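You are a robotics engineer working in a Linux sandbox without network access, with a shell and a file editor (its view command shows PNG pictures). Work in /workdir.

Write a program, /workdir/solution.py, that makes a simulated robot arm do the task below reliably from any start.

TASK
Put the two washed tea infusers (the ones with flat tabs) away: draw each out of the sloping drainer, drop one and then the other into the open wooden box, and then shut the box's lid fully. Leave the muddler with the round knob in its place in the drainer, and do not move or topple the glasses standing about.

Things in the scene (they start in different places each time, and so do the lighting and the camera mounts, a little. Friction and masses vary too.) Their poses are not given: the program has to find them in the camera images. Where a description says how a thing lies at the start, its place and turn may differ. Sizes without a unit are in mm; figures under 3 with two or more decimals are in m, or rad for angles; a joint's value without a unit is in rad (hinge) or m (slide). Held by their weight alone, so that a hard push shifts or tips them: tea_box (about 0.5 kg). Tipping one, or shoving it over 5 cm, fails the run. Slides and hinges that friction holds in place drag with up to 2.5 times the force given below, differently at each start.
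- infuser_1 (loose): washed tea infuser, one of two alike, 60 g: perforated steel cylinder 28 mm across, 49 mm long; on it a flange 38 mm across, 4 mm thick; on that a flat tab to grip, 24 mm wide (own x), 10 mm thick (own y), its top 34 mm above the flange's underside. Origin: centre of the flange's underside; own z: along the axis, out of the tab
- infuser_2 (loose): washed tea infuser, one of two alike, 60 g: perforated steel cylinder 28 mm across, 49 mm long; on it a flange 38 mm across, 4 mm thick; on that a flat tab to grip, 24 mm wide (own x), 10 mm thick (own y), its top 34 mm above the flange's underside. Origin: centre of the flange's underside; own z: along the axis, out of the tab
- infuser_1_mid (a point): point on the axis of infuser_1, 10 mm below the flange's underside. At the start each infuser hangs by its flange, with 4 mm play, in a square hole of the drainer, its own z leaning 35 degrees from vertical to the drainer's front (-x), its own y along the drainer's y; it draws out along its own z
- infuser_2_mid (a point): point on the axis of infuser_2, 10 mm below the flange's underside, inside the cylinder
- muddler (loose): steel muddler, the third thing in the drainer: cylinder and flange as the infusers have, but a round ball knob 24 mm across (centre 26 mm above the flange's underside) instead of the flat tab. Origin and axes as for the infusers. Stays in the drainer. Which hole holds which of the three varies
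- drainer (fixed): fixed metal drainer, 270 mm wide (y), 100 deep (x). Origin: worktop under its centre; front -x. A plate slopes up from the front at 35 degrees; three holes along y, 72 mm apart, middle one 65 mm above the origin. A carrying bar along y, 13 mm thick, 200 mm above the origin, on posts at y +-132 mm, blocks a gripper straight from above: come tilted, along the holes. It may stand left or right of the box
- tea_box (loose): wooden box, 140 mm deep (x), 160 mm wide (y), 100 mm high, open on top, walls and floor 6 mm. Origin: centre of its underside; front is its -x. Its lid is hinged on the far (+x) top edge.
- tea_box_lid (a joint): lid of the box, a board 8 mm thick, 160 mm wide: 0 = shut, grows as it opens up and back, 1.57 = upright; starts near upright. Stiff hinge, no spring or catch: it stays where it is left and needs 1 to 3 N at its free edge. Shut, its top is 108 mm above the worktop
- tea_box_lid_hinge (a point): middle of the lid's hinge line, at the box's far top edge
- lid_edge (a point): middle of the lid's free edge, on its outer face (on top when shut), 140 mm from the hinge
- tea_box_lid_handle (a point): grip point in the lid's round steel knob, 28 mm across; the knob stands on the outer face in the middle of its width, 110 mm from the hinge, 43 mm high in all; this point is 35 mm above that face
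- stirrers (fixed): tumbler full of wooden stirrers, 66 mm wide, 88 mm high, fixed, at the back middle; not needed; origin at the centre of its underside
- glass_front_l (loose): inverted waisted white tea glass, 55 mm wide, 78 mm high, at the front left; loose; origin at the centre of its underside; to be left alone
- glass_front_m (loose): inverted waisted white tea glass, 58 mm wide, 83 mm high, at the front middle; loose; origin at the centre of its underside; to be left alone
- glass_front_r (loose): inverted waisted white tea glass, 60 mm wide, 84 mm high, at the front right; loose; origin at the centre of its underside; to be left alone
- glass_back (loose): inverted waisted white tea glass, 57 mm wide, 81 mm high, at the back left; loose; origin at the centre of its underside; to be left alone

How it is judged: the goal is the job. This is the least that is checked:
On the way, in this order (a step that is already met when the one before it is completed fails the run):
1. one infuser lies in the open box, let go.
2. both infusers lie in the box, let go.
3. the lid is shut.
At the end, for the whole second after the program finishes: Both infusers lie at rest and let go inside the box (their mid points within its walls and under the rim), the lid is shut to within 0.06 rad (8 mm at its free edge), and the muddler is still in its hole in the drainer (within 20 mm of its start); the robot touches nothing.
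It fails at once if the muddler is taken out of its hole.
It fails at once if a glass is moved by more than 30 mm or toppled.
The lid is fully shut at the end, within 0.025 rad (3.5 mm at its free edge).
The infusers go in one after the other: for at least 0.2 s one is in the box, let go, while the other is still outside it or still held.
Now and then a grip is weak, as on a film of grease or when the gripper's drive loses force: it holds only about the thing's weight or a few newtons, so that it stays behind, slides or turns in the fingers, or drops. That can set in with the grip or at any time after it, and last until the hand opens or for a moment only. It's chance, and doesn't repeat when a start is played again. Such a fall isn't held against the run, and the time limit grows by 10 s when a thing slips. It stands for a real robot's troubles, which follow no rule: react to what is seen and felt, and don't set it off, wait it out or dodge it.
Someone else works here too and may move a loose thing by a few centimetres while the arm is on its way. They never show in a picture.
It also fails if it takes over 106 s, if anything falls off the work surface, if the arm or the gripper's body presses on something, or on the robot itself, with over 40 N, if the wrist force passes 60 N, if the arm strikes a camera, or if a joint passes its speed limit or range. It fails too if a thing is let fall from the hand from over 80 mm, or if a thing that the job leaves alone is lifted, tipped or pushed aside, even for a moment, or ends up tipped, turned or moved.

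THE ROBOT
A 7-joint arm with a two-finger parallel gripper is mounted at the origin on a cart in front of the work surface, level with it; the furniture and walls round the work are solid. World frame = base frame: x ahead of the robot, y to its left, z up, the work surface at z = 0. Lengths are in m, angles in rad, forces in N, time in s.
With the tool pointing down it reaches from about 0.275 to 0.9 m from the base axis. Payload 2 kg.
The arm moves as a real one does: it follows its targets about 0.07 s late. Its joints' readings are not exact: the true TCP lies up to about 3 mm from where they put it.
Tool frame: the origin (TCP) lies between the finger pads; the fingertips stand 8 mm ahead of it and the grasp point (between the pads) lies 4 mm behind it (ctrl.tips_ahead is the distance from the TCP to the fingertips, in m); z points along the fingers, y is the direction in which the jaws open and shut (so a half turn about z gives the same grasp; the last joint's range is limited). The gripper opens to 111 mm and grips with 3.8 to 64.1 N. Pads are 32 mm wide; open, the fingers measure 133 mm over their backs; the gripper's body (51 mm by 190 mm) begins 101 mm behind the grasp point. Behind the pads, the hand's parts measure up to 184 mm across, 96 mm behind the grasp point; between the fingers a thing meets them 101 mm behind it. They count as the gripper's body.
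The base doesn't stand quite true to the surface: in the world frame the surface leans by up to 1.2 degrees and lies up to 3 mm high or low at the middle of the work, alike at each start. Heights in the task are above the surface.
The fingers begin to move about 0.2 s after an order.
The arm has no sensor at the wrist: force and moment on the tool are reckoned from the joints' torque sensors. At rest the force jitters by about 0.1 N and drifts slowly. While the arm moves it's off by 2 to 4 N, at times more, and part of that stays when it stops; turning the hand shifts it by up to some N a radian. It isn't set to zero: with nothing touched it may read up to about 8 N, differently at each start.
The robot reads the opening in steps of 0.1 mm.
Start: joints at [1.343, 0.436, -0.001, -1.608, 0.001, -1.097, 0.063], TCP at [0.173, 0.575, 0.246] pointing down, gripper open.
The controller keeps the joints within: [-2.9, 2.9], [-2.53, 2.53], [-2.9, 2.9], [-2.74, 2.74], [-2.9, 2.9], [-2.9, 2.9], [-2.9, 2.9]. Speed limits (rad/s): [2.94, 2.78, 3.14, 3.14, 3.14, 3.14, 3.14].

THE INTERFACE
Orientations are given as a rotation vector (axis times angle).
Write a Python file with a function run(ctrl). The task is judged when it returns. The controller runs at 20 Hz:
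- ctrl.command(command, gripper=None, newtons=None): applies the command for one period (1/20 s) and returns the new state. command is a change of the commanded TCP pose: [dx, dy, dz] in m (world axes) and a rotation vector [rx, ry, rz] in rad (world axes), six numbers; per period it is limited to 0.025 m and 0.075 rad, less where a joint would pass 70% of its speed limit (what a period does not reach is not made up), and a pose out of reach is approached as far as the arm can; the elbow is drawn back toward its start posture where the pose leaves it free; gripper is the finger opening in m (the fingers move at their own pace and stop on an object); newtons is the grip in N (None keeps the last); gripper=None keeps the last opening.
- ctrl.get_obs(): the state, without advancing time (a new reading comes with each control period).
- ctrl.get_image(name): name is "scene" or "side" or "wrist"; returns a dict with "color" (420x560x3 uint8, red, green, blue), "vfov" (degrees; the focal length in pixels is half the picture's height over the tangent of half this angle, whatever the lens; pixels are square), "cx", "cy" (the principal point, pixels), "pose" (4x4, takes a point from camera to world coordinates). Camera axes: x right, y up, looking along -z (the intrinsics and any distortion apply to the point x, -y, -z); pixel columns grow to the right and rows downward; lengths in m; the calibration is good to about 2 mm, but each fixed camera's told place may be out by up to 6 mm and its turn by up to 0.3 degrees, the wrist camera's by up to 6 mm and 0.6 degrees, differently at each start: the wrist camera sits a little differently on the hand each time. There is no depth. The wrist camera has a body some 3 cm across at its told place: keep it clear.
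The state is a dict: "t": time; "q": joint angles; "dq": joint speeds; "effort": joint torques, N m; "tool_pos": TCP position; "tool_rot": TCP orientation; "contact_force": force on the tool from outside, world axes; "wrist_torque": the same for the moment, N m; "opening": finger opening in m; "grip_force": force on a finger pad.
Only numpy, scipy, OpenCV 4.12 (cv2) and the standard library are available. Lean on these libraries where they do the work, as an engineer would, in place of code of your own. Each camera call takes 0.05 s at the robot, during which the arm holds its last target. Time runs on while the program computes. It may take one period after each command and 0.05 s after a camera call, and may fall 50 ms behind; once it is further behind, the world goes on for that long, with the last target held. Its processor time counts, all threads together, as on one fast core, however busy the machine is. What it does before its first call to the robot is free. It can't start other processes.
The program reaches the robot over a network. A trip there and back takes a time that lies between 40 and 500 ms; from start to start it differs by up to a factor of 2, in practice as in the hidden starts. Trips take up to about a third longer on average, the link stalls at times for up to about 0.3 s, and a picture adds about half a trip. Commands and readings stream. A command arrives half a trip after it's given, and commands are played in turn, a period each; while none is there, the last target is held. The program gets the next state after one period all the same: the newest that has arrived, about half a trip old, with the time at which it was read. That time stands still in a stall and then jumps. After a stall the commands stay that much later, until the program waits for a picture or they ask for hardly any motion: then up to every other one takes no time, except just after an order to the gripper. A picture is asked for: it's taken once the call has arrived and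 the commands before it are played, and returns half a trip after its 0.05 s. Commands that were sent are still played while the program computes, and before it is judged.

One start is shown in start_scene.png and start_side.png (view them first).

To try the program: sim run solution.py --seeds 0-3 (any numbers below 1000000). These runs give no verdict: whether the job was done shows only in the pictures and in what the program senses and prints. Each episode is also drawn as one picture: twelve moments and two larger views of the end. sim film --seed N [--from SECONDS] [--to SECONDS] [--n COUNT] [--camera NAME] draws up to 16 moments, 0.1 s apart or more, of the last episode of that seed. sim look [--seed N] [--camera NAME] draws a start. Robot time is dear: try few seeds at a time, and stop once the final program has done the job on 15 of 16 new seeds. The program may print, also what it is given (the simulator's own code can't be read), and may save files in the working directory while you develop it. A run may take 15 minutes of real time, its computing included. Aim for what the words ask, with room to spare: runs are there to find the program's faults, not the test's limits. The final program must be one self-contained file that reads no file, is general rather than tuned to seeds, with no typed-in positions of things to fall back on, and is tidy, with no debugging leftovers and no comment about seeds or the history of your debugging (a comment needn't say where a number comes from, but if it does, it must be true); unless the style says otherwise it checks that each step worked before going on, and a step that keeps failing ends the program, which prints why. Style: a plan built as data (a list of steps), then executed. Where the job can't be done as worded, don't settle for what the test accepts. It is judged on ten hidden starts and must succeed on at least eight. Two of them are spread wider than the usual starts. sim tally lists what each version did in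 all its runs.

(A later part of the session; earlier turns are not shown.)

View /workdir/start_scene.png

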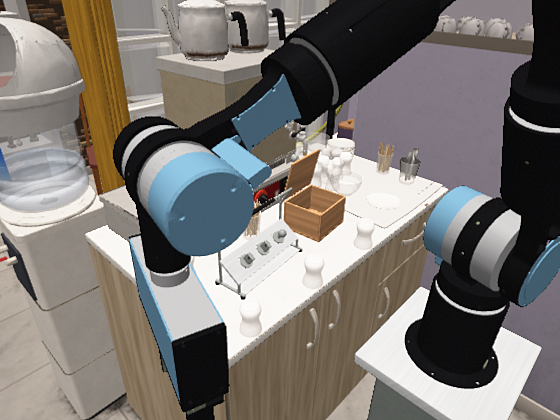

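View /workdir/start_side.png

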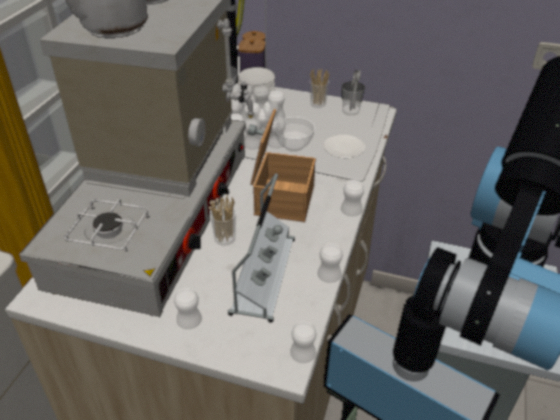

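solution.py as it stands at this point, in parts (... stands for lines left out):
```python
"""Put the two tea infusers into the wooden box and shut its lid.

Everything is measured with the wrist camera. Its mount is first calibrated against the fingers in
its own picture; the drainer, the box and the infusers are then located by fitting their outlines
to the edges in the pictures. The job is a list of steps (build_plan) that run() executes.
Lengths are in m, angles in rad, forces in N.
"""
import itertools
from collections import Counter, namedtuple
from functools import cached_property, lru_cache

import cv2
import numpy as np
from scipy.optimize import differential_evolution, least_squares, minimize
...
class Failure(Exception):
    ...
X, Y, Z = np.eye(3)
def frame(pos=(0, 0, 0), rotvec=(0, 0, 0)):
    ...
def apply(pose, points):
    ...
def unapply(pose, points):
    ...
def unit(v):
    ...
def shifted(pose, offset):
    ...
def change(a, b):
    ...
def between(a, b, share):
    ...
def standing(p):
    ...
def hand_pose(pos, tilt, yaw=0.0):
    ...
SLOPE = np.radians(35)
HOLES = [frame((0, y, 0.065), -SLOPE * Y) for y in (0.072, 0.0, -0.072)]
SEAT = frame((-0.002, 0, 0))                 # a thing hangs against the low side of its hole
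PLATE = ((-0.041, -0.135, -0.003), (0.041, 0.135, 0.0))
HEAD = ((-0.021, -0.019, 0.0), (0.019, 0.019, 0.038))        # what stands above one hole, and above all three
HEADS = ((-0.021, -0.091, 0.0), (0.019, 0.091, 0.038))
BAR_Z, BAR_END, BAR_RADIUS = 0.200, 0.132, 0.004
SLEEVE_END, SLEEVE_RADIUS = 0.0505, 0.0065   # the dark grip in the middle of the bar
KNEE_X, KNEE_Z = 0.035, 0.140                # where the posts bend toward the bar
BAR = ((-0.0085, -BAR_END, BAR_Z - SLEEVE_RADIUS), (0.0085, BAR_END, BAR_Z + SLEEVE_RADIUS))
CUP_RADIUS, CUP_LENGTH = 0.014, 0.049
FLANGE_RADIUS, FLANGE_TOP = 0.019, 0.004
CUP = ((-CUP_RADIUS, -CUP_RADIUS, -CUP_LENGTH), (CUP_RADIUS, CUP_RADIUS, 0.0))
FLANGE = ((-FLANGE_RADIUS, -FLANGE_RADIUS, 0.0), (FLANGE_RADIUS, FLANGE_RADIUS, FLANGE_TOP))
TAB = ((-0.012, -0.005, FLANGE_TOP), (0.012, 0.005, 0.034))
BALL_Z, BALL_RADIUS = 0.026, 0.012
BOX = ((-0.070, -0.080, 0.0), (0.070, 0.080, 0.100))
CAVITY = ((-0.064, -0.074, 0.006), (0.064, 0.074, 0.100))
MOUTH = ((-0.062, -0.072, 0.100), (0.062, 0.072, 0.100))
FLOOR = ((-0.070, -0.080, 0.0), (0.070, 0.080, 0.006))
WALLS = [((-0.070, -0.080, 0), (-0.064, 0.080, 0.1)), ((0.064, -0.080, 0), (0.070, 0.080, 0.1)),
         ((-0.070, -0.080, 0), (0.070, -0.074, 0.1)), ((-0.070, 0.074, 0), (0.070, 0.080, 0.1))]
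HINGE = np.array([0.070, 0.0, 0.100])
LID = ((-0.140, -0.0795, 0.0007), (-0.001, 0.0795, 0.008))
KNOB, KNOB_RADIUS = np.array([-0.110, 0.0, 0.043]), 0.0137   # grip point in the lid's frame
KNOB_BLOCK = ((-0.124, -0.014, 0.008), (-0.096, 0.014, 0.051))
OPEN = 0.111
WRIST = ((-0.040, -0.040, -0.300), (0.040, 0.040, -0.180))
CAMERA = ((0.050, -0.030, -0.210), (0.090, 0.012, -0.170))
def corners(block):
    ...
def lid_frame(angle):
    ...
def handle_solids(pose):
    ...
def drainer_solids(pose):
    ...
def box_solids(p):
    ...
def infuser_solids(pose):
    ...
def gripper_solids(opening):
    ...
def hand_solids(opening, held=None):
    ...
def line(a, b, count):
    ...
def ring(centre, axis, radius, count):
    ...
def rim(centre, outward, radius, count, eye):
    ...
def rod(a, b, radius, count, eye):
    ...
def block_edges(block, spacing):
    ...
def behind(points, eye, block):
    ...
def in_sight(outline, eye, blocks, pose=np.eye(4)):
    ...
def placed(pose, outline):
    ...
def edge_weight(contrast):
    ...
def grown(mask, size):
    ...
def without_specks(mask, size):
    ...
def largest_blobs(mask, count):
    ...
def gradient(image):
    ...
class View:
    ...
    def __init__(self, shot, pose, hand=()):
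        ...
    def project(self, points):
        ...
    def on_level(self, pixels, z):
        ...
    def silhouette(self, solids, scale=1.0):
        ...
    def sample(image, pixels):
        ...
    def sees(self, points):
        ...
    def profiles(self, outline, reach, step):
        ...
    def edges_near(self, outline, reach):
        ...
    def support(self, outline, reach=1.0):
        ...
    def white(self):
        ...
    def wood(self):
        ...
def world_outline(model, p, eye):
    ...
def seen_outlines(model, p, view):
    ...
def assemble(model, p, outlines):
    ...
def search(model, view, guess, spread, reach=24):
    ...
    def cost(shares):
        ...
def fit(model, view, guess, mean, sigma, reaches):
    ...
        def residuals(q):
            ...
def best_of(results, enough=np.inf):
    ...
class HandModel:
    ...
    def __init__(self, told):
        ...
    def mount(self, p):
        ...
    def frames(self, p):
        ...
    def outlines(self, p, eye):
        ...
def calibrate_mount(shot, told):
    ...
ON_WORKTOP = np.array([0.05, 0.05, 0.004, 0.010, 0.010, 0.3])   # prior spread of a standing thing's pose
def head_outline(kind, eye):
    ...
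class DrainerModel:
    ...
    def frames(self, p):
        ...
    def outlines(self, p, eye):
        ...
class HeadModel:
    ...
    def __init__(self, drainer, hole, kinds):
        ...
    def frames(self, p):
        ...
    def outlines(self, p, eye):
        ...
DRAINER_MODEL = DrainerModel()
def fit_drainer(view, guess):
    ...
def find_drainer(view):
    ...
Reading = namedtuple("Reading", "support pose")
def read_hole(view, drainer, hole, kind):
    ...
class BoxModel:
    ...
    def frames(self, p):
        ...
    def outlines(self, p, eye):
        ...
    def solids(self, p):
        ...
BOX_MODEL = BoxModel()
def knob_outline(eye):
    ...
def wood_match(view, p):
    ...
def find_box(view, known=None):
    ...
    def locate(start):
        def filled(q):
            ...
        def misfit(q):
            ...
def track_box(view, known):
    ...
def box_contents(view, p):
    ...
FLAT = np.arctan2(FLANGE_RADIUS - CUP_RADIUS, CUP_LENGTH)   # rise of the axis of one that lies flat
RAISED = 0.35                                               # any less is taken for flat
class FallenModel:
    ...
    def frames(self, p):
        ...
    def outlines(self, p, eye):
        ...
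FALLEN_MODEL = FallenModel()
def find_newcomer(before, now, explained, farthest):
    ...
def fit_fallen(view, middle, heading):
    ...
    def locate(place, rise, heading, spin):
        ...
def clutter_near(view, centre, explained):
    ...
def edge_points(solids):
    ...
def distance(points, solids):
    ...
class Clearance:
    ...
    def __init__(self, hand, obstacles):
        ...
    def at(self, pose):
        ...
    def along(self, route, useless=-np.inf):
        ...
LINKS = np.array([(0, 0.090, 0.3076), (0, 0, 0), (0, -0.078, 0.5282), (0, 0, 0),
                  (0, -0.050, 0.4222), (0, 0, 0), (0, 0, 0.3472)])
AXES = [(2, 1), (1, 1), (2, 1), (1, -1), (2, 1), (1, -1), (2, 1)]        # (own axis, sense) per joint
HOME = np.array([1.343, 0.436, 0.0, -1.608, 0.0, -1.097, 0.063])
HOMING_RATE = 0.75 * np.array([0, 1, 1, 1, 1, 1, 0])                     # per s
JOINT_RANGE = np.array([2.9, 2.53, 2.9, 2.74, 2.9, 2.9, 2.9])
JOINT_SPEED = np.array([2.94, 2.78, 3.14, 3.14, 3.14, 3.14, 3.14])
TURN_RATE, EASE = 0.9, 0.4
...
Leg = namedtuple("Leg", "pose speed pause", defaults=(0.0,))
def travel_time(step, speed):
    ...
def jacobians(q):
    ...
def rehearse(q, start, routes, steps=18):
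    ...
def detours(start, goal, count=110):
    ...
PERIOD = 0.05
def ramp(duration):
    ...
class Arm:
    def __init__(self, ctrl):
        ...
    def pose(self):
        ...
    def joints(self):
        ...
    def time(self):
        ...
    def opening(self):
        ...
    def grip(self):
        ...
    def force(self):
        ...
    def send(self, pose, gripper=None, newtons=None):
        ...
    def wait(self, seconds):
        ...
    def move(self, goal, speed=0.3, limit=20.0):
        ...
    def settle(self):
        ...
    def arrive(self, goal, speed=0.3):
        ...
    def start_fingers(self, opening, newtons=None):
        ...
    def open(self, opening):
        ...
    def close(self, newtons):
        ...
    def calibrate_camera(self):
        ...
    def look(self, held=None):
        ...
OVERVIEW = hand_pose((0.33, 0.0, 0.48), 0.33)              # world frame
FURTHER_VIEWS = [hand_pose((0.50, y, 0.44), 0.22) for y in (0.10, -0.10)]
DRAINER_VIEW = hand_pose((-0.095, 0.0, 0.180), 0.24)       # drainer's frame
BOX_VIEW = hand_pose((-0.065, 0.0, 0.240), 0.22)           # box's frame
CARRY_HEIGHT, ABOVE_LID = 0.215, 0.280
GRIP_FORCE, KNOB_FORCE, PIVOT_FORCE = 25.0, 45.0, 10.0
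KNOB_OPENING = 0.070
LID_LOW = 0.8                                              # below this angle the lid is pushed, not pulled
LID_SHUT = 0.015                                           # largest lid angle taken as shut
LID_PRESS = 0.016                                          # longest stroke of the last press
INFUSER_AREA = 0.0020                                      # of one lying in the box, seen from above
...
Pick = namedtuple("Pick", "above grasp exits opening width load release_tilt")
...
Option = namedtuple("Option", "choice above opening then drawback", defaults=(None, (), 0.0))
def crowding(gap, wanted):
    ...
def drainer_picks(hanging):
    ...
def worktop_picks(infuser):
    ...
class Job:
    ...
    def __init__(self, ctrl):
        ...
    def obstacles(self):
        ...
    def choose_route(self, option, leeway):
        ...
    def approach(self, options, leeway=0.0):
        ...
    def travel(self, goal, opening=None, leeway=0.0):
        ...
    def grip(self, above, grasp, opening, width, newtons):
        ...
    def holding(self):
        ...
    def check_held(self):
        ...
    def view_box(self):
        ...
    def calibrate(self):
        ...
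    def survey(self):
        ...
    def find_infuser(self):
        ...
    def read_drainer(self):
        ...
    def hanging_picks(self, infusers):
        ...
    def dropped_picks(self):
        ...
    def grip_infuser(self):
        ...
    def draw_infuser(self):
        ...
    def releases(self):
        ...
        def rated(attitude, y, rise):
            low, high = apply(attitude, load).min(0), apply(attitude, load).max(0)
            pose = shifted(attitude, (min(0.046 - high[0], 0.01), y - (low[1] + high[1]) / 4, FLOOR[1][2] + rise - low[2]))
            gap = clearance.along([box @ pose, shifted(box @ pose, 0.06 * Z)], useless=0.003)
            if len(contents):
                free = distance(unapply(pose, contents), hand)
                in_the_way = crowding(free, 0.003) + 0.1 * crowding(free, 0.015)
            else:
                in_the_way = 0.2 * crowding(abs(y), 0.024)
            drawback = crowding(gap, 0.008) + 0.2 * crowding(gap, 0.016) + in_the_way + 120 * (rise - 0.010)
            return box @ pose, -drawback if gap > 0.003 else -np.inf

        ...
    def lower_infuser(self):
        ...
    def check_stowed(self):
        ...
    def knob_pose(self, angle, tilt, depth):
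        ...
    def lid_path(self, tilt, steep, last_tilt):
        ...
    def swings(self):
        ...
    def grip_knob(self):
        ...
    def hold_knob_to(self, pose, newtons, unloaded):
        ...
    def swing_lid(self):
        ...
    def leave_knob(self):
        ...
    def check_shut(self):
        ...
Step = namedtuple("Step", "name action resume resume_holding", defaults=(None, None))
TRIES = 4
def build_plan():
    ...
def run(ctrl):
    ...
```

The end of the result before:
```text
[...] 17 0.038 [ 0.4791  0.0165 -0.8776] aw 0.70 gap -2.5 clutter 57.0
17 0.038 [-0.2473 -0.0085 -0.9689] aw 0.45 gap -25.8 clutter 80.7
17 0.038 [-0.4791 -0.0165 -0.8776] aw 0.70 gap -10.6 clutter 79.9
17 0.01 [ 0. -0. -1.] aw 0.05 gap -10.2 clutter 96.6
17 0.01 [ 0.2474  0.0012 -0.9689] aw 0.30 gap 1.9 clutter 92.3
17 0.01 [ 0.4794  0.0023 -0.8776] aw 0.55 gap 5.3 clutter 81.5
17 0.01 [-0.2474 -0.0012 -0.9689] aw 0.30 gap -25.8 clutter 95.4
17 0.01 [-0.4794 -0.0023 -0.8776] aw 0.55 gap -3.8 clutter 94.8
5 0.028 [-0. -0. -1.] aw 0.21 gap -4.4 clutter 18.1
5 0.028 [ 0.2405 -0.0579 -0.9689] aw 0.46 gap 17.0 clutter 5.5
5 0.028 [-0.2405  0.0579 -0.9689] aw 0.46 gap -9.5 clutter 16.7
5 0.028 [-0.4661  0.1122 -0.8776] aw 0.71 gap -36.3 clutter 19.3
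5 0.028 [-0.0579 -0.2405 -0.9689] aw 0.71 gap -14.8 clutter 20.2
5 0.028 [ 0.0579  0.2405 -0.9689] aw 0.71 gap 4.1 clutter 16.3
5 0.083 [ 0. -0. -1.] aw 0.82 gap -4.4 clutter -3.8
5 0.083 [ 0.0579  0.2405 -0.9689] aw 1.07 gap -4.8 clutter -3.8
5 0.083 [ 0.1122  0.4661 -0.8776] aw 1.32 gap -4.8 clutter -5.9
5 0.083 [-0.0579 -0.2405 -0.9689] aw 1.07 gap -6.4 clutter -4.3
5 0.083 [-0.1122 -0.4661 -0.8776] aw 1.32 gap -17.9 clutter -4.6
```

```bash
cd /workdir && python3 - <<'E'
s=open('solution.py').read()
old="            pose = shifted(attitude, (min(0.046 - high[0], 0.01), y - (low[1] + high[1]) / 4, FLOOR[1][2] + rise - low[2]))\n"
assert old in s
s=s.replace(old,"""            x = np.clip(0.01, -0.046 - low[0], 0.046 - high[0])
            pose = shifted(attitude, (x, y - (low[1] + high[1]) / 4, FLOOR[1][2] + rise - low[2]))
""")
open('solution.py','w').write(s)
E
(cat solution.py dev/low.py; echo "DROP=0"; cat dev/wrap.py) > dev/trylow.py; sim run dev/trylow.py --seeds 51
```

```text
seed 51: ran (87.64 s, 4.67 s of it while the program computed)
  peaks (forces smoothed over 0.04 s; joint_speed as a share of its limit): {'wrist_N': 20.3, 'joint_speed': 0.69}
  printed:
      0.0 s  calibrate the wrist camera
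      0.1 s  survey the worktop
             drainer at [0.535 0.193], box at [ 0.498 -0.203]
      4.1 s  find the first infuser
      9.1 s  grip the first infuser
     11.2 s  draw out the first infuser
     13.2 s  carry the first infuser
     15.9 s  lower the first infuser
     21.3 s  see the first infuser in the box
             steel covers 18 cm2 of the box's floor, box at [ 0.498 -0.204]
     24.0 s  find the second infuser
     29.0 s  grip the second infuser
     31.1 s  draw out the second infuser
     39.6 s  carry the second infuser
             failed: the infuser slipped from the fingers
     42.0 s  see the second infuser in the box
             steel covers 18 cm2 of the box's floor, box at [ 0.498 -0.204]
             failed: the infuser is not in the box
     43.6 s  find the second infuser
             a dropped infuser is at [0.489 0.185]
     55.5 s  grip the second infuser
     58.8 s  draw out the second infuser
     60.7 s  carry the second infuser
     64.6 s  lower the second infuser
     70.2 s  see the second infuser in the box
             steel covers 36 cm2 of the box's floor, box at [ 0.498 -0.204]
     72.9 s  grip the knob
     77.4 s  swing the lid
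     83.3 s  see the lid shut
             lid at 0.003 rad, box at [ 0.501 -0.203]
     86.1 s  done
    saved 18
seed 51 drawn, picture: /workdir/pics/film_22_51.png
1 run
```

```bash
cd /workdir && python3 - <<'E'
s=open('solution.py').read()
s=s.replace('''to the edges in the pictures. The job is a list of steps (build_plan) that run() executes.
Lengths''','''to the edges in the pictures. Every longer move is checked for room and rehearsed on a model of the
arm before it is made. The job is a list of steps (build_plan) that run() executes.
Lengths''')
open('solution.py','w').write(s)
import ast,re
t=ast.parse(s)
names=set()
for n in ast.walk(t):
    if isinstance(n,(ast.FunctionDef,ast.ClassDef)): names.add(n.name)
    if isinstance(n,ast.Name) and isinstance(n.ctx,ast.Store): names.add(n.id)
print([n for n in names if len(re.findall(r'\b'+n+r'\b',s))<2])
for i,l in enumerate(s.split('\n'),1):
    if len(l)>120: print(i,len(l),l)
E
grep -n "print(" solution.py; python3 -m pyflakes solution.py 2>&1 | head
```

```text
[]
659 123     edges = (gradient(view.color.mean(2)) > 0.015 * view.white.mean()) & ~grown(view.silhouette(explained) | view.blind, 9)
759 123             step = drift + np.einsum("nji,njk,nk->ni", jacobian, inverse, twist - np.einsum("nij,nj->ni", jacobian, drift))
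1009 123         costs = times - times.min() + 2 * rehearse(self.arm.joints, start, [route + list(option.then) for route in routes])
1121 125         self.pick = self.approach(Option(pick, pick.above, pick.opening, [Leg(pick.grasp, 0.06, 1.0), *pick.exits], drawback)
1209 125             pose, merit = best_of(rated(attitude, y, rise) for y in np.linspace(-0.032, 0.032, 9) for rise in (0.010, 0.038))
1263 121         for rank, (steep, last_tilt) in enumerate(((0.95, 0.55), (0.95, 0.35), (0.95, 0.8), (1.15, 0.35), (1.15, 0.15))):
1112:        print(f"         drainer at {self.drainer[:2].round(3)}, box at {self.box[:2].round(3)}")
1164:        print(f"         a dropped infuser is at {infuser[:2, 3].round(3)}")
1231:        print(f"         steel covers {covered * 1e4:.0f} cm2 of the box's floor, box at {self.box[:2].round(3)}")
1316:        print(f"         lid at {self.box[6]:.3f} rad, box at {self.box[:2].round(3)}")
1350:        print(f"{job.arm.time:5.1f} s  {step.name}")
1355:            print(f"         failed: {failure}")
1358:                print(f"Stopped: could not {step.name} in {TRIES} tries: {failure}")
1361:    print(f"{job.arm.time:5.1f} s  done")
```

```bash
cd /workdir && python3 - <<'E'
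s=open('solution.py').read()
def r(a,b):
    global s
    assert a in s,a
    s=s.replace(a,b)
r('''    edges = (gradient(view.color.mean(2)) > 0.015 * view.white.mean()) & ~grown(view.silhouette(explained) | view.blind, 9)
''','''    edges = gradient(view.color.mean(2)) > 0.015 * view.white.mean()
    edges &= ~grown(view.silhouette(explained) | view.blind, 9)
''')
r('''            step = drift + np.einsum("nji,njk,nk->ni", jacobian, inverse, twist - np.einsum("nij,nj->ni", jacobian, drift))
''','''            wanting = twist - np.einsum("nij,nj->ni", jacobian, drift)
            step = drift + np.einsum("nji,njk,nk->ni", jacobian, inverse, wanting)
''')
r('''        costs = times - times.min() + 2 * rehearse(self.arm.joints, start, [route + list(option.then) for route in routes])
''','''        strains = rehearse(self.arm.joints, start, [route + list(option.then) for route in routes])
        costs = times - times.min() + 2 * strains
''')
r('''        self.pick = self.approach(Option(pick, pick.above, pick.opening, [Leg(pick.grasp, 0.06, 1.0), *pick.exits], drawback)
                                  for pick, drawback in picks)
''','''        self.pick = self.approach(
            Option(pick, pick.above, pick.opening, [Leg(pick.grasp, 0.06, 1.0), *pick.exits], drawback)
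            for pick, drawback in picks)
''')
r('''            pose, merit = best_of(rated(attitude, y, rise) for y in np.linspace(-0.032, 0.032, 9) for rise in (0.010, 0.038))
''','''            pose, merit = best_of(rated(attitude, y, rise)
                                  for y in np.linspace(-0.032, 0.032, 9) for rise in (0.010, 0.038))
''')
r('''        for rank, (steep, last_tilt) in enumerate(((0.95, 0.55), (0.95, 0.35), (0.95, 0.8), (1.15, 0.35), (1.15, 0.15))):
''','''        manners = (0.95, 0.55), (0.95, 0.35), (0.95, 0.8), (1.15, 0.35), (1.15, 0.15)
        for rank, (steep, last_tilt) in enumerate(manners):
''')
open('solution.py','w').write(s)
E
sim run solution.py --seeds 100-103
```

```text
seed 100: ran (58.68 s, 3.79 s of it while the program computed)
  peaks (forces smoothed over 0.04 s; joint_speed as a share of its limit): {'wrist_N': 23.26, 'joint_speed': 0.54}
  printed:
      0.0 s  calibrate the wrist camera
      0.1 s  survey the worktop
             drainer at [ 0.516 -0.15 ], box at [0.499 0.146]
      3.7 s  find the first infuser
      8.7 s  grip the first infuser
     10.8 s  draw out the first infuser
     12.8 s  carry the first infuser
     15.2 s  lower the first infuser
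     20.6 s  see the first infuser in the box
             steel covers 17 cm2 of the box's floor, box at [0.502 0.146]
     22.4 s  find the second infuser
     27.4 s  grip the second infuser
     29.4 s  draw out the second infuser
     31.5 s  carry the second infuser
     35.1 s  lower the second infuser
     40.7 s  see the second infuser in the box
             steel covers 34 cm2 of the box's floor, box at [0.502 0.146]
     42.9 s  grip the knob
     48.6 s  swing the lid
     54.9 s  see the lid shut
             lid at 0.003 rad, box at [0.505 0.147]
     57.3 s  done
seed 101: ran (59.94 s, 3.08 s of it while the program computed)
  peaks (forces smoothed over 0.04 s; joint_speed as a share of its limit): {'wrist_N': 19.21, 'joint_speed': 0.64}
  printed:
      0.0 s  calibrate the wrist camera
      0.1 s  survey the worktop
             drainer at [0.54  0.107], box at [ 0.547 -0.182]
      4.2 s  find the first infuser
      9.7 s  grip the first infuser
     12.0 s  draw out the first infuser
     14.0 s  carry the first infuser
     17.1 s  lower the first infuser
     22.7 s  see the first infuser in the box
             steel covers 17 cm2 of the box's floor, box at [ 0.546 -0.184]
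     25.5 s  find the second infuser
     30.2 s  grip the second infuser
     32.5 s  draw out the second infuser
     34.5 s  carry the second infuser
     38.2 s  lower the second infuser
     43.8 s  see the second infuser in the box
             steel covers 36 cm2 of the box's floor, box at [ 0.546 -0.184]
     46.0 s  grip the knob
     50.6 s  swing the lid
     56.4 s  see the lid shut
             lid at 0.005 rad, box at [ 0.55  -0.183]
     58.4 s  done
seed 102: ran (62.25 s, 4.42 s of it while the program computed)
  peaks (forces smoothed over 0.04 s; joint_speed as a share of its limit): {'wrist_N': 19.4, 'joint_speed': 0.48}; upsets: ['tea_box was moved 26 mm at 15.9 s']
  printed:
      0.0 s  calibrate the wrist camera
      0.1 s  survey the worktop
             drainer at [ 0.496 -0.104], box at [0.524 0.197]
      3.7 s  find the first infuser
      9.5 s  grip the first infuser
     11.6 s  draw out the first infuser
     13.6 s  carry the first infuser
     18.5 s  lower the first infuser
     23.8 s  see the first infuser in the box
             steel covers 18 cm2 of the box's floor, box at [0.502 0.203]
     25.9 s  find the second infuser
     31.1 s  grip the second infuser
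     33.2 s  draw out the second infuser
     35.2 s  carry the second infuser
     38.7 s  lower the second infuser
     44.5 s  see the second infuser in the box
             steel covers 35 cm2 of the box's floor, box at [0.502 0.203]
     46.6 s  grip the knob
     52.0 s  swing the lid
     58.2 s  see the lid shut
             lid at -0.007 rad, box at [0.507 0.205]
     60.8 s  done
seed 103: ran (59.75 s, 3.98 s of it while the program computed)
  peaks (forces smoothed over 0.04 s; joint_speed as a share of its limit): {'wrist_N': 22.88, 'joint_speed': 0.66}; upsets: ['tea_box was moved 18 mm at 8.1 s']
  printed:
      0.0 s  calibrate the wrist camera
      0.1 s  survey the worktop
             drainer at [0.477 0.051], box at [ 0.506 -0.199]
      3.7 s  find the first infuser
      8.9 s  grip the first infuser
     10.9 s  draw out the first infuser
     12.9 s  carry the first infuser
     17.4 s  lower the first infuser
     22.9 s  see the first infuser in the box
             steel covers 17 cm2 of the box's floor, box at [ 0.505 -0.218]
     24.7 s  find the second infuser
     29.6 s  grip the second infuser
     31.6 s  draw out the second infuser
     33.7 s  carry the second infuser
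     36.8 s  lower the second infuser
     42.1 s  see the second infuser in the box
             steel covers 34 cm2 of the box's floor, box at [ 0.505 -0.218]
     44.2 s  grip the knob
     49.1 s  swing the lid
     55.7 s  see the lid shut
             lid at 0.001 rad, box at [ 0.508 -0.217]
     58.3 s  done
seed 100 drawn, picture: /workdir/pics/film_26_100.png
seed 101 drawn, picture: /workdir/pics/film_26_101.png
seed 102 drawn, picture: /workdir/pics/film_26_102.png
seed 103 drawn, picture: /workdir/pics/film_26_103.png
4 run
```

```bash
cd /workdir && cat > dev/ends.py <<'E'
import sys,glob,cv2,numpy as np,os
ims=[]
for s in sys.argv[1:]:
    f=max(glob.glob(f'pics/film_*_{s}.png'),key=os.path.getmtime);im=cv2.imread(f)[675:].copy();cv2.putText(im,s,(10,60),0,1.2,(0,0,255),3);ims.append(cv2.resize(im,None,fx=.8,fy=.8,interpolation=cv2.INTER_AREA))
cv2.imwrite('pics/ends.png',np.vstack([np.hstack(ims[i:i+2]) for i in range(0,len(ims),2)]))
E
python3 dev/ends.py 100 101 102 103
```

View /workdir/pics/ends.png

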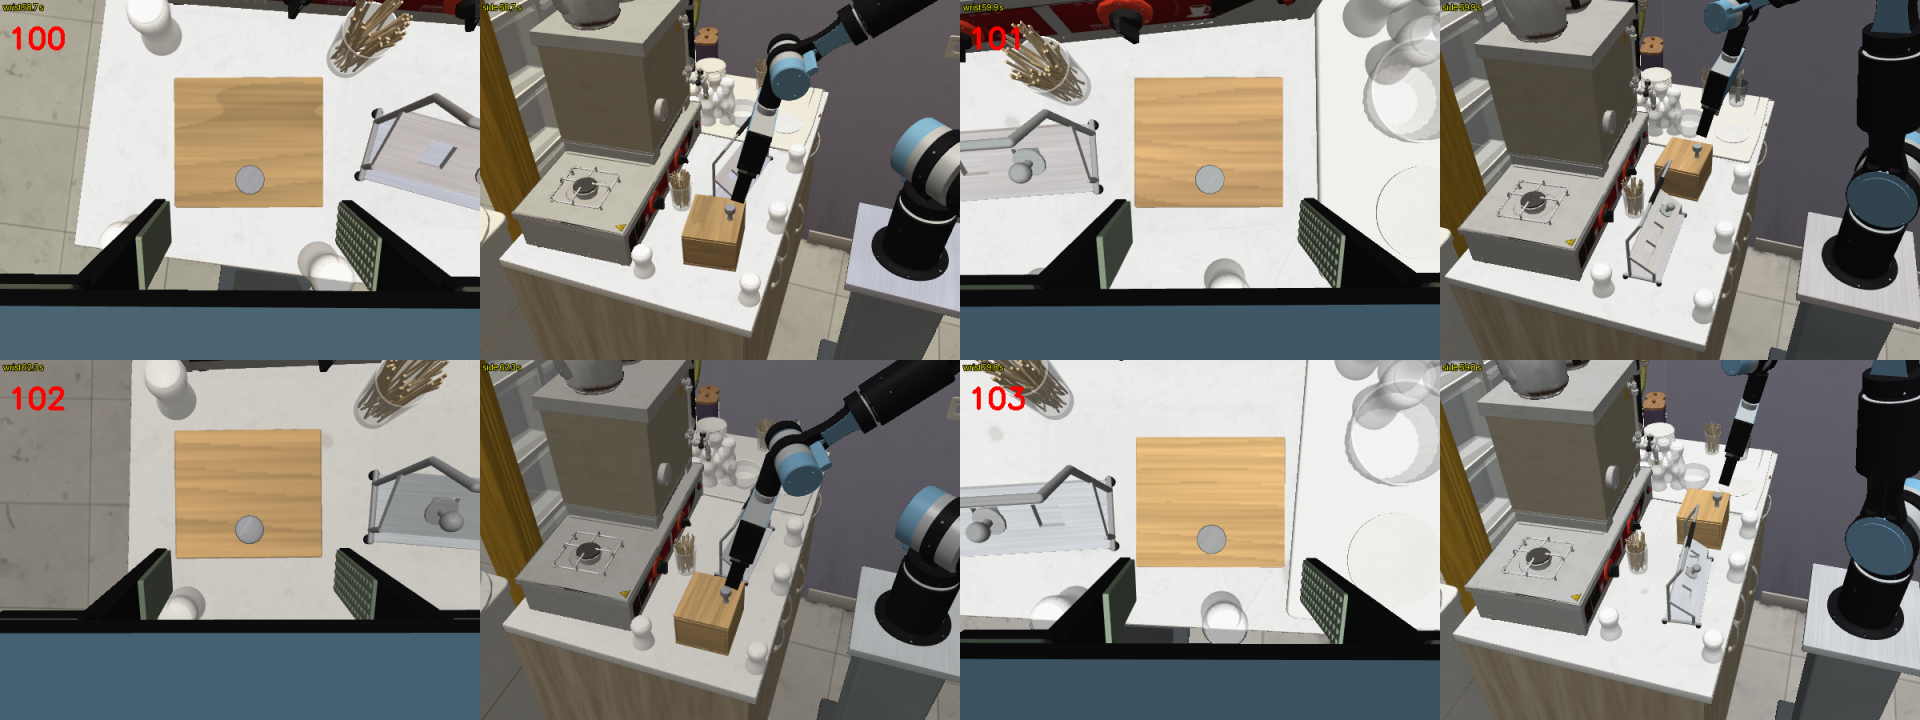

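```bash
cd /workdir && sim run solution.py --seeds 104-107 > data/f104.txt; grep -v " s  [a-z]* [a-z]* \| s  calib" data/f104.txt; python3 dev/ends.py 104 105 106 107
```

View /workdir/pics/ends.png

```text
seed 104: ran (59.93 s, 3.81 s of it while the program computed)
  peaks (forces smoothed over 0.04 s; joint_speed as a share of its limit): {'wrist_N': 19.56, 'joint_speed': 0.46}
  printed:
             drainer at [ 0.528 -0.12 ], box at [0.525 0.241]
             steel covers 18 cm2 of the box's floor, box at [0.528 0.24 ]
             steel covers 35 cm2 of the box's floor, box at [0.528 0.24 ]
             lid at -0.004 rad, box at [0.533 0.24 ]
     58.5 s  done
seed 105: ran (67.66 s, 6.05 s of it while the program computed)
  peaks (forces smoothed over 0.04 s; joint_speed as a share of its limit): {'wrist_N': 19.86, 'joint_speed': 0.63}; upsets: ['tea_box was moved 29 mm at 18.1 s']
  printed:
             drainer at [ 0.492 -0.15 ], box at [0.543 0.163]
             failed: the box has moved
             steel covers 17 cm2 of the box's floor, box at [0.568 0.18 ]
             steel covers 34 cm2 of the box's floor, box at [0.567 0.18 ]
             lid at -0.001 rad, box at [0.572 0.181]
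     66.3 s  done
seed 106: ran (56.48 s, 2.81 s of it while the program computed)
  peaks (forces smoothed over 0.04 s; joint_speed as a share of its limit): {'wrist_N': 18.77, 'joint_speed': 0.65}
  printed:
             drainer at [0.557 0.079], box at [ 0.544 -0.184]
             steel covers 17 cm2 of the box's floor, box at [ 0.544 -0.186]
             steel covers 34 cm2 of the box's floor, box at [ 0.543 -0.186]
             lid at 0.000 rad, box at [ 0.549 -0.186]
     55.1 s  done
seed 107: ran (59.82 s, 2.93 s of it while the program computed)
  peaks (forces smoothed over 0.04 s; joint_speed as a share of its limit): {'wrist_N': 19.49, 'joint_speed': 0.52}
  printed:
             drainer at [ 0.595 -0.154], box at [0.517 0.212]
             steel covers 18 cm2 of the box's floor, box at [0.519 0.211]
             steel covers 37 cm2 of the box's floor, box at [0.519 0.211]
             lid at 0.003 rad, box at [0.525 0.212]
     58.4 s  done
seed 104 drawn, picture: /workdir/pics/film_30_104.png
seed 105 drawn, picture: /workdir/pics/film_30_105.png
seed 106 drawn, picture: /workdir/pics/film_30_106.png
seed 107 drawn, picture: /workdir/pics/film_30_107.png
4 run
```

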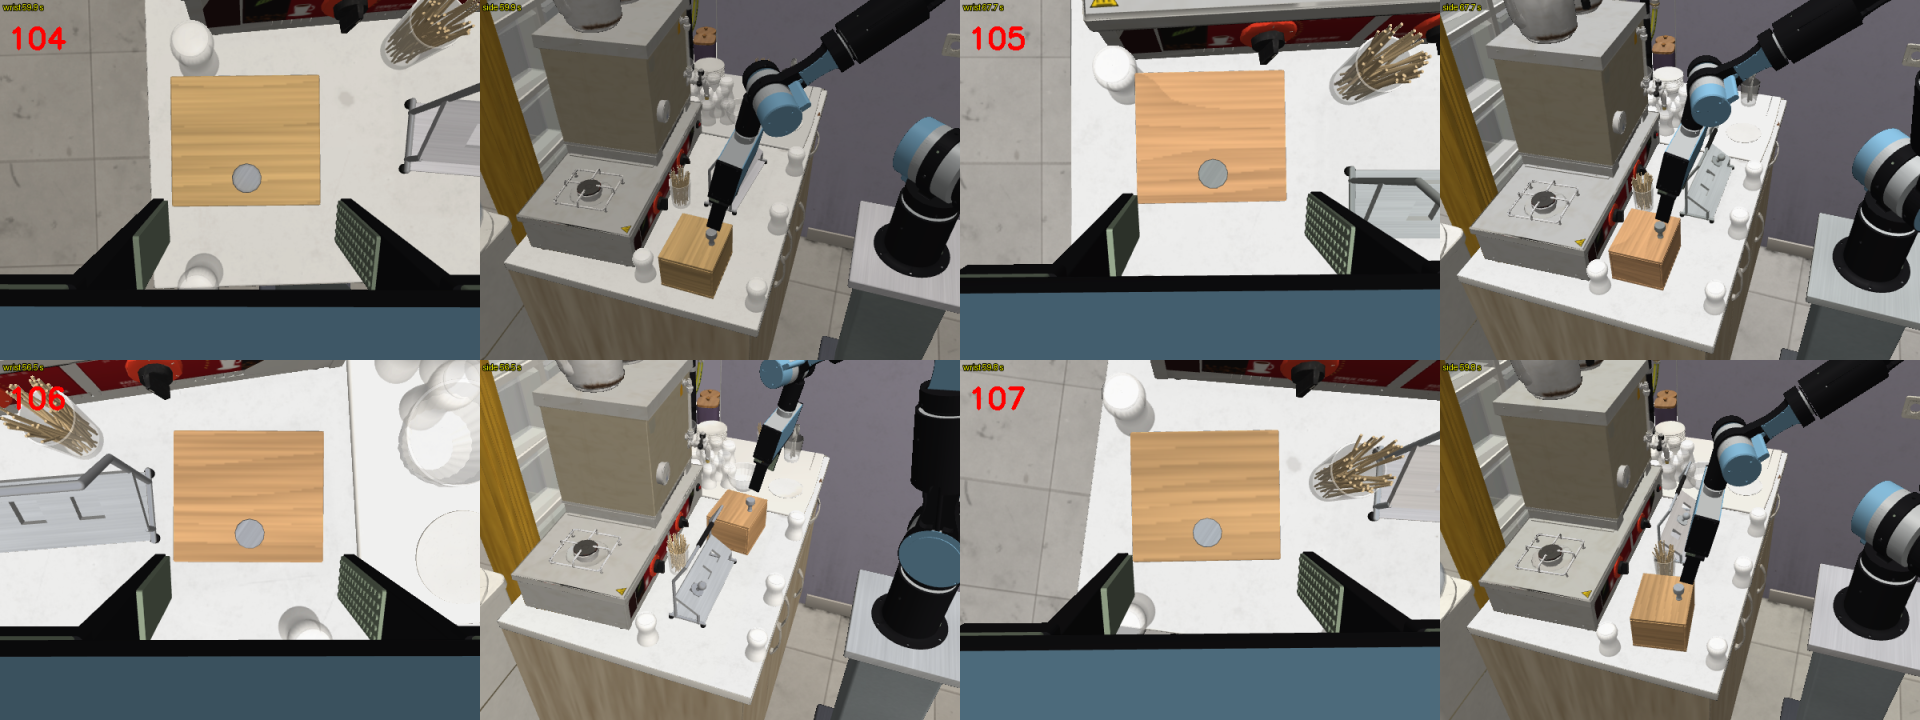

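```bash
cd /workdir && sim run solution.py --seeds 108-111 > data/f108.txt; grep -v " s  [a-z]* [a-z]* \| s  calib" data/f108.txt; python3 dev/ends.py 108 109 110 111
```

View /workdir/pics/ends.png

```text
seed 108: ran (69.97 s, 4.32 s of it while the program computed)
  peaks (forces smoothed over 0.04 s; joint_speed as a share of its limit): {'wrist_N': 20.42, 'joint_speed': 0.5}; upsets: ['tea_box was moved 27 mm at 22.9 s']
  printed:
             drainer at [ 0.538 -0.087], box at [0.496 0.245]
             failed: the grip is not sound (10.0 mm, 3 N)
             steel covers 16 cm2 of the box's floor, box at [0.484 0.221]
             steel covers 32 cm2 of the box's floor, box at [0.483 0.222]
             lid at 0.005 rad, box at [0.488 0.217]
     68.5 s  done
seed 109: ran (61.78 s, 3.5 s of it while the program computed)
  peaks (forces smoothed over 0.04 s; joint_speed as a share of its limit): {'wrist_N': 21.62, 'joint_speed': 0.74}
  printed:
             drainer at [0.486 0.187], box at [ 0.479 -0.091]
             steel covers 18 cm2 of the box's floor, box at [ 0.479 -0.092]
             steel covers 36 cm2 of the box's floor, box at [ 0.479 -0.092]
             lid at -0.001 rad, box at [ 0.482 -0.091]
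     60.3 s  done
seed 110: ran (59.85 s, 3.95 s of it while the program computed)
  peaks (forces smoothed over 0.04 s; joint_speed as a share of its limit): {'wrist_N': 21.38, 'joint_speed': 0.7}
  printed:
             drainer at [0.478 0.135], box at [ 0.563 -0.11 ]
             steel covers 19 cm2 of the box's floor, box at [ 0.563 -0.112]
             steel covers 36 cm2 of the box's floor, box at [ 0.564 -0.112]
             lid at 0.003 rad, box at [ 0.568 -0.11 ]
     58.4 s  done
seed 111: ran (61.88 s, 2.95 s of it while the program computed)
  peaks (forces smoothed over 0.04 s; joint_speed as a share of its limit): {'wrist_N': 20.39, 'joint_speed': 0.62}
  printed:
             drainer at [ 0.534 -0.102], box at [0.535 0.207]
             steel covers 16 cm2 of the box's floor, box at [0.538 0.206]
             steel covers 32 cm2 of the box's floor, box at [0.537 0.206]
             lid at -0.004 rad, box at [0.543 0.206]
     60.5 s  done
seed 108 drawn, picture: /workdir/pics/film_34_108.png
seed 109 drawn, picture: /workdir/pics/film_34_109.png
seed 110 drawn, picture: /workdir/pics/film_34_110.png
seed 111 drawn, picture: /workdir/pics/film_34_111.png
4 run
```

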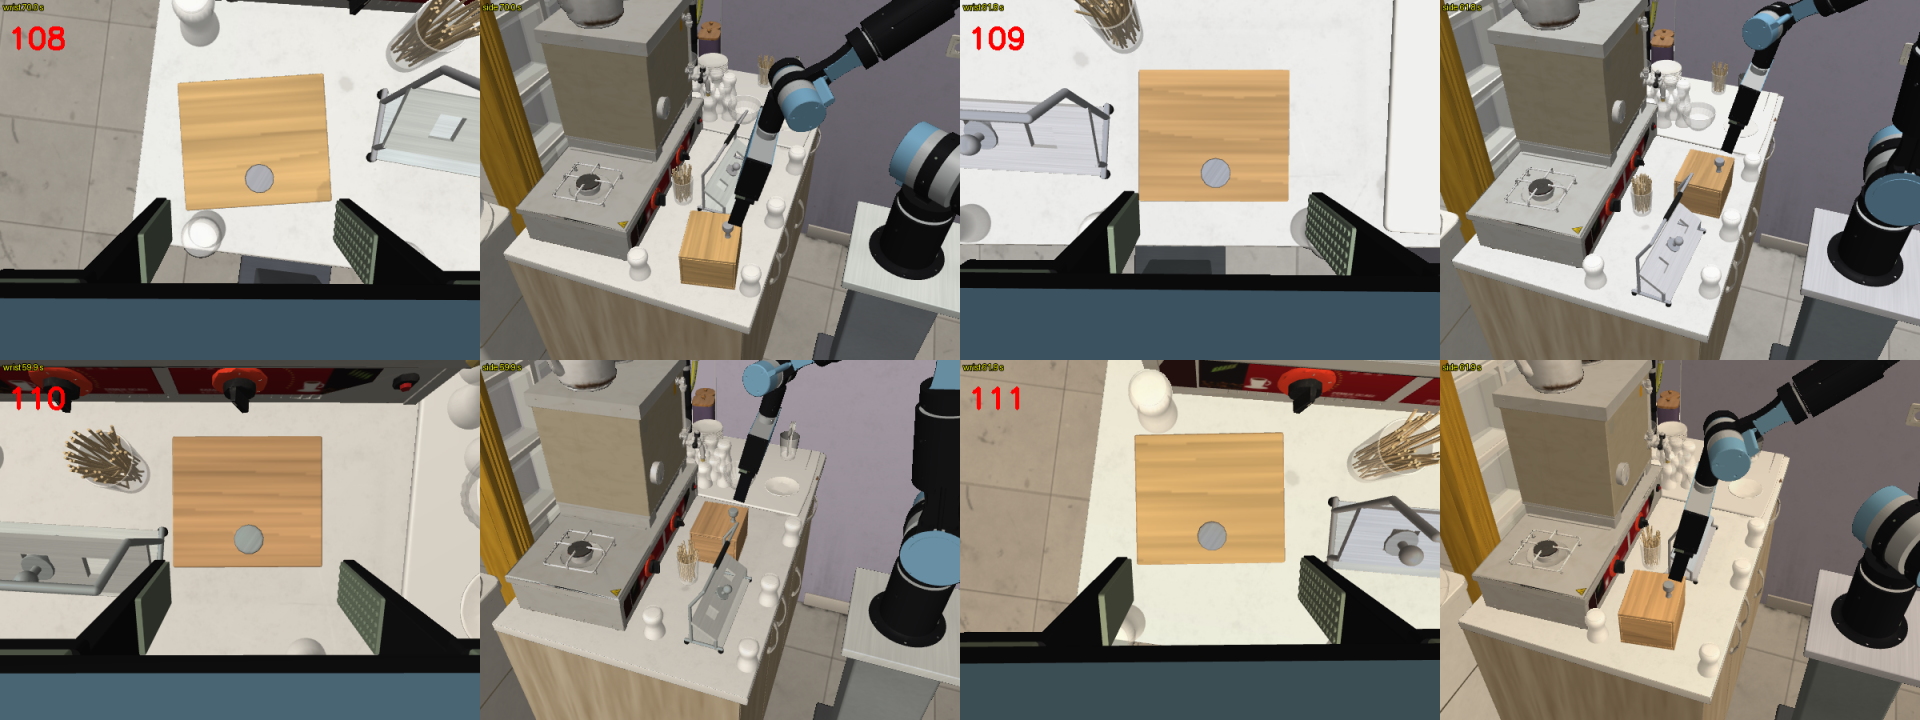

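```bash
cd /workdir && sim run solution.py --seeds 112-115 > data/f112.txt; grep -v " s  [a-z]* [a-z]* \| s  calib" data/f112.txt; python3 dev/ends.py 112 113 114 115; sim tally
```

View /workdir/pics/ends.png

```text
seed 112: ran (60.9 s, 3.02 s of it while the program computed)
  peaks (forces smoothed over 0.04 s; joint_speed as a share of its limit): {'wrist_N': 18.76, 'joint_speed': 0.59}
  printed:
             drainer at [ 0.582 -0.107], box at [0.438 0.267]
             steel covers 17 cm2 of the box's floor, box at [0.442 0.266]
             steel covers 35 cm2 of the box's floor, box at [0.441 0.266]
             lid at 0.004 rad, box at [0.446 0.265]
     59.5 s  done
seed 113: ran (63.36 s, 2.83 s of it while the program computed)
  peaks (forces smoothed over 0.04 s; joint_speed as a share of its limit): {'wrist_N': 19.78, 'joint_speed': 0.59}
  printed:
             drainer at [ 0.591 -0.145], box at [0.498 0.211]
             steel covers 19 cm2 of the box's floor, box at [0.501 0.211]
             steel covers 36 cm2 of the box's floor, box at [0.501 0.211]
             lid at 0.005 rad, box at [0.502 0.2  ]
     61.7 s  done
seed 114: ran (59.58 s, 3.16 s of it while the program computed)
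  peaks (forces smoothed over 0.04 s; joint_speed as a share of its limit): {'wrist_N': 20.06, 'joint_speed': 0.73}
  printed:
             drainer at [0.475 0.216], box at [ 0.504 -0.191]
             steel covers 17 cm2 of the box's floor, box at [ 0.504 -0.192]
             steel covers 34 cm2 of the box's floor, box at [ 0.504 -0.192]
             lid at -0.004 rad, box at [ 0.509 -0.191]
     58.1 s  done
seed 115: ran (56.94 s, 3.49 s of it while the program computed)
  peaks (forces smoothed over 0.04 s; joint_speed as a share of its limit): {'wrist_N': 20.05, 'joint_speed': 0.7}
  printed:
             drainer at [0.514 0.18 ], box at [ 0.498 -0.1  ]
             steel covers 17 cm2 of the box's floor, box at [ 0.499 -0.102]
             steel covers 35 cm2 of the box's floor, box at [ 0.499 -0.101]
             lid at -0.005 rad, box at [ 0.504 -0.101]
     55.5 s  done
seed 112 drawn, picture: /workdir/pics/film_38_112.png
seed 113 drawn, picture: /workdir/pics/film_38_113.png
seed 114 drawn, picture: /workdir/pics/film_38_114.png
seed 115 drawn, picture: /workdir/pics/film_38_115.png
4 run
versions 1-2: 3 runs
version 3, dev/try.py: 1 runs, on seeds 0; peak wrist force 21 N, highest fall 14 mm, largest shift of a thing to be left alone 0 mm
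version 4, dev/try.py: 4 runs, on seeds 1-2,6,11; peak wrist force 23 N, highest fall 13 mm, largest shift of a thing to be left alone 0 mm
version 5, dev/try34.py: 1 runs, on seeds 3; peak wrist force 53 N, highest fall 776 mm, largest shift of a thing to be left alone 934 mm
version 6, dev/try52.py: 1 runs, on seeds 4; peak wrist force 18 N, highest fall 75 mm, largest shift of a thing to be left alone 0 mm
version 7, dev/try0.py: 4 runs, on seeds 15,20,42,45; peak wrist force 22 N, highest fall 14 mm, largest shift of a thing to be left alone 0 mm
version 8, dev/try0.py: 2 runs, on seeds 3,20; peak wrist force 27 N, highest fall 10 mm, largest shift of a thing to be left alone 0 mm
version 9, dev/try0.py: 2 runs, on seeds 20,29; peak wrist force 21 N, highest fall 12 mm, largest shift of a thing to be left alone 0 mm
version 10, dev/try48.py: 1 runs, on seeds 51; peak wrist force 2 N, highest fall 748 mm, largest shift of a thing to be left alone 0 mm
version 11, dev/try50.py: 1 runs, on seeds 51; peak wrist force 2 N, highest fall 609 mm, largest shift of a thing to be left alone 0 mm
version 12, dev/trylow.py: 1 runs, on seeds 51; peak wrist force 3 N, highest fall 13 mm, largest shift of a thing to be left alone 0 mm
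version 13, dev/trylow.py: 1 runs, on seeds 51; peak wrist force 20 N, highest fall 17 mm, largest shift of a thing to be left alone 0 mm
version 14, solution.py as it stands: 16 runs, on seeds 100-115; peak wrist force 23 N, highest fall 15 mm, largest shift of a thing to be left alone 0 mm
```

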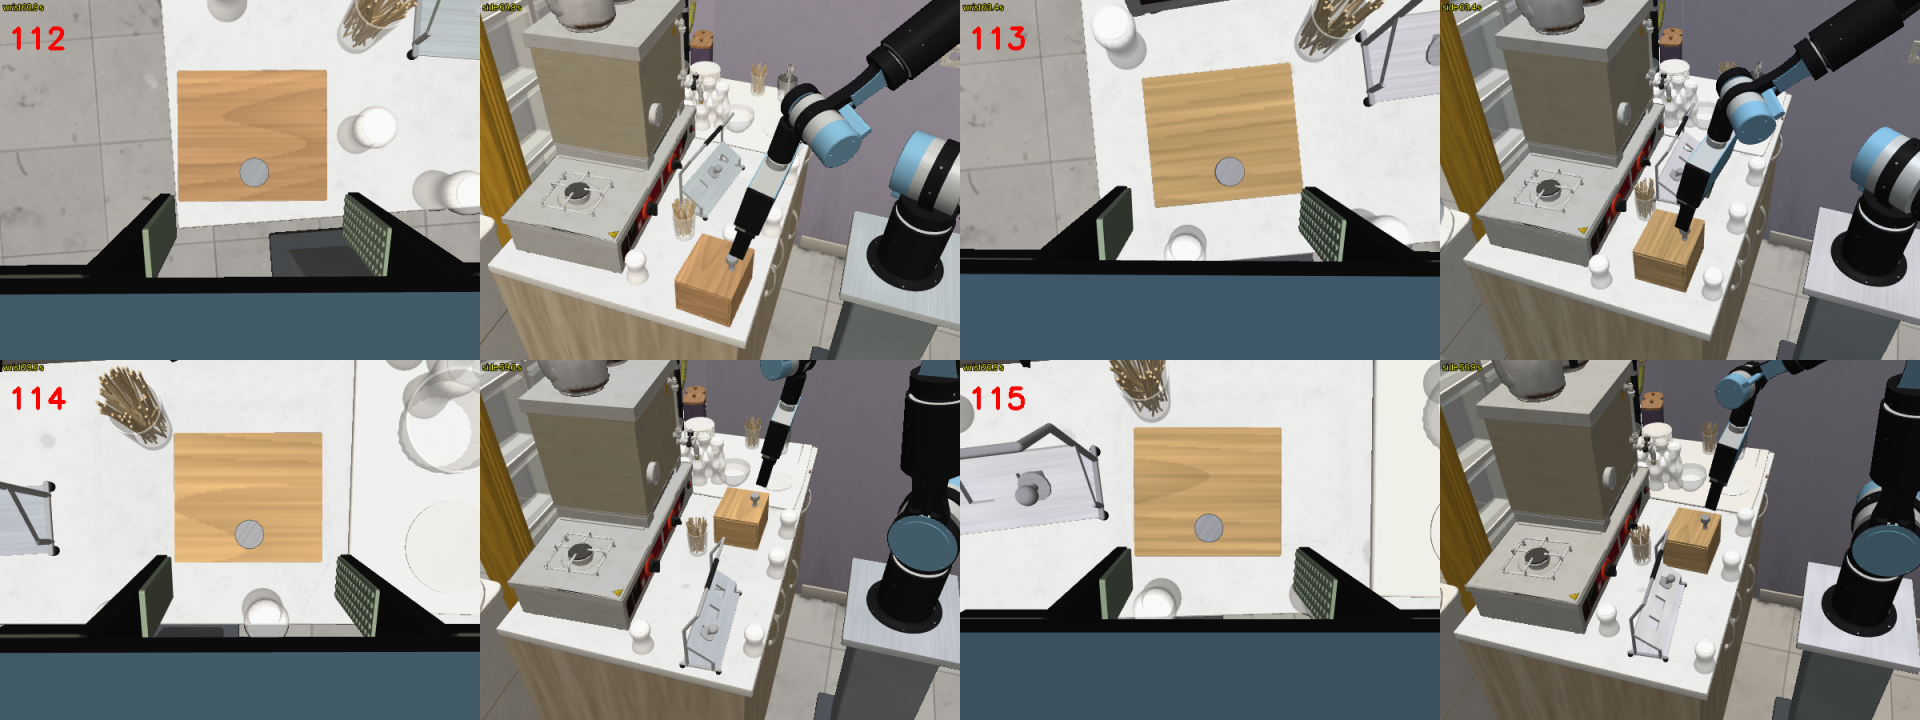

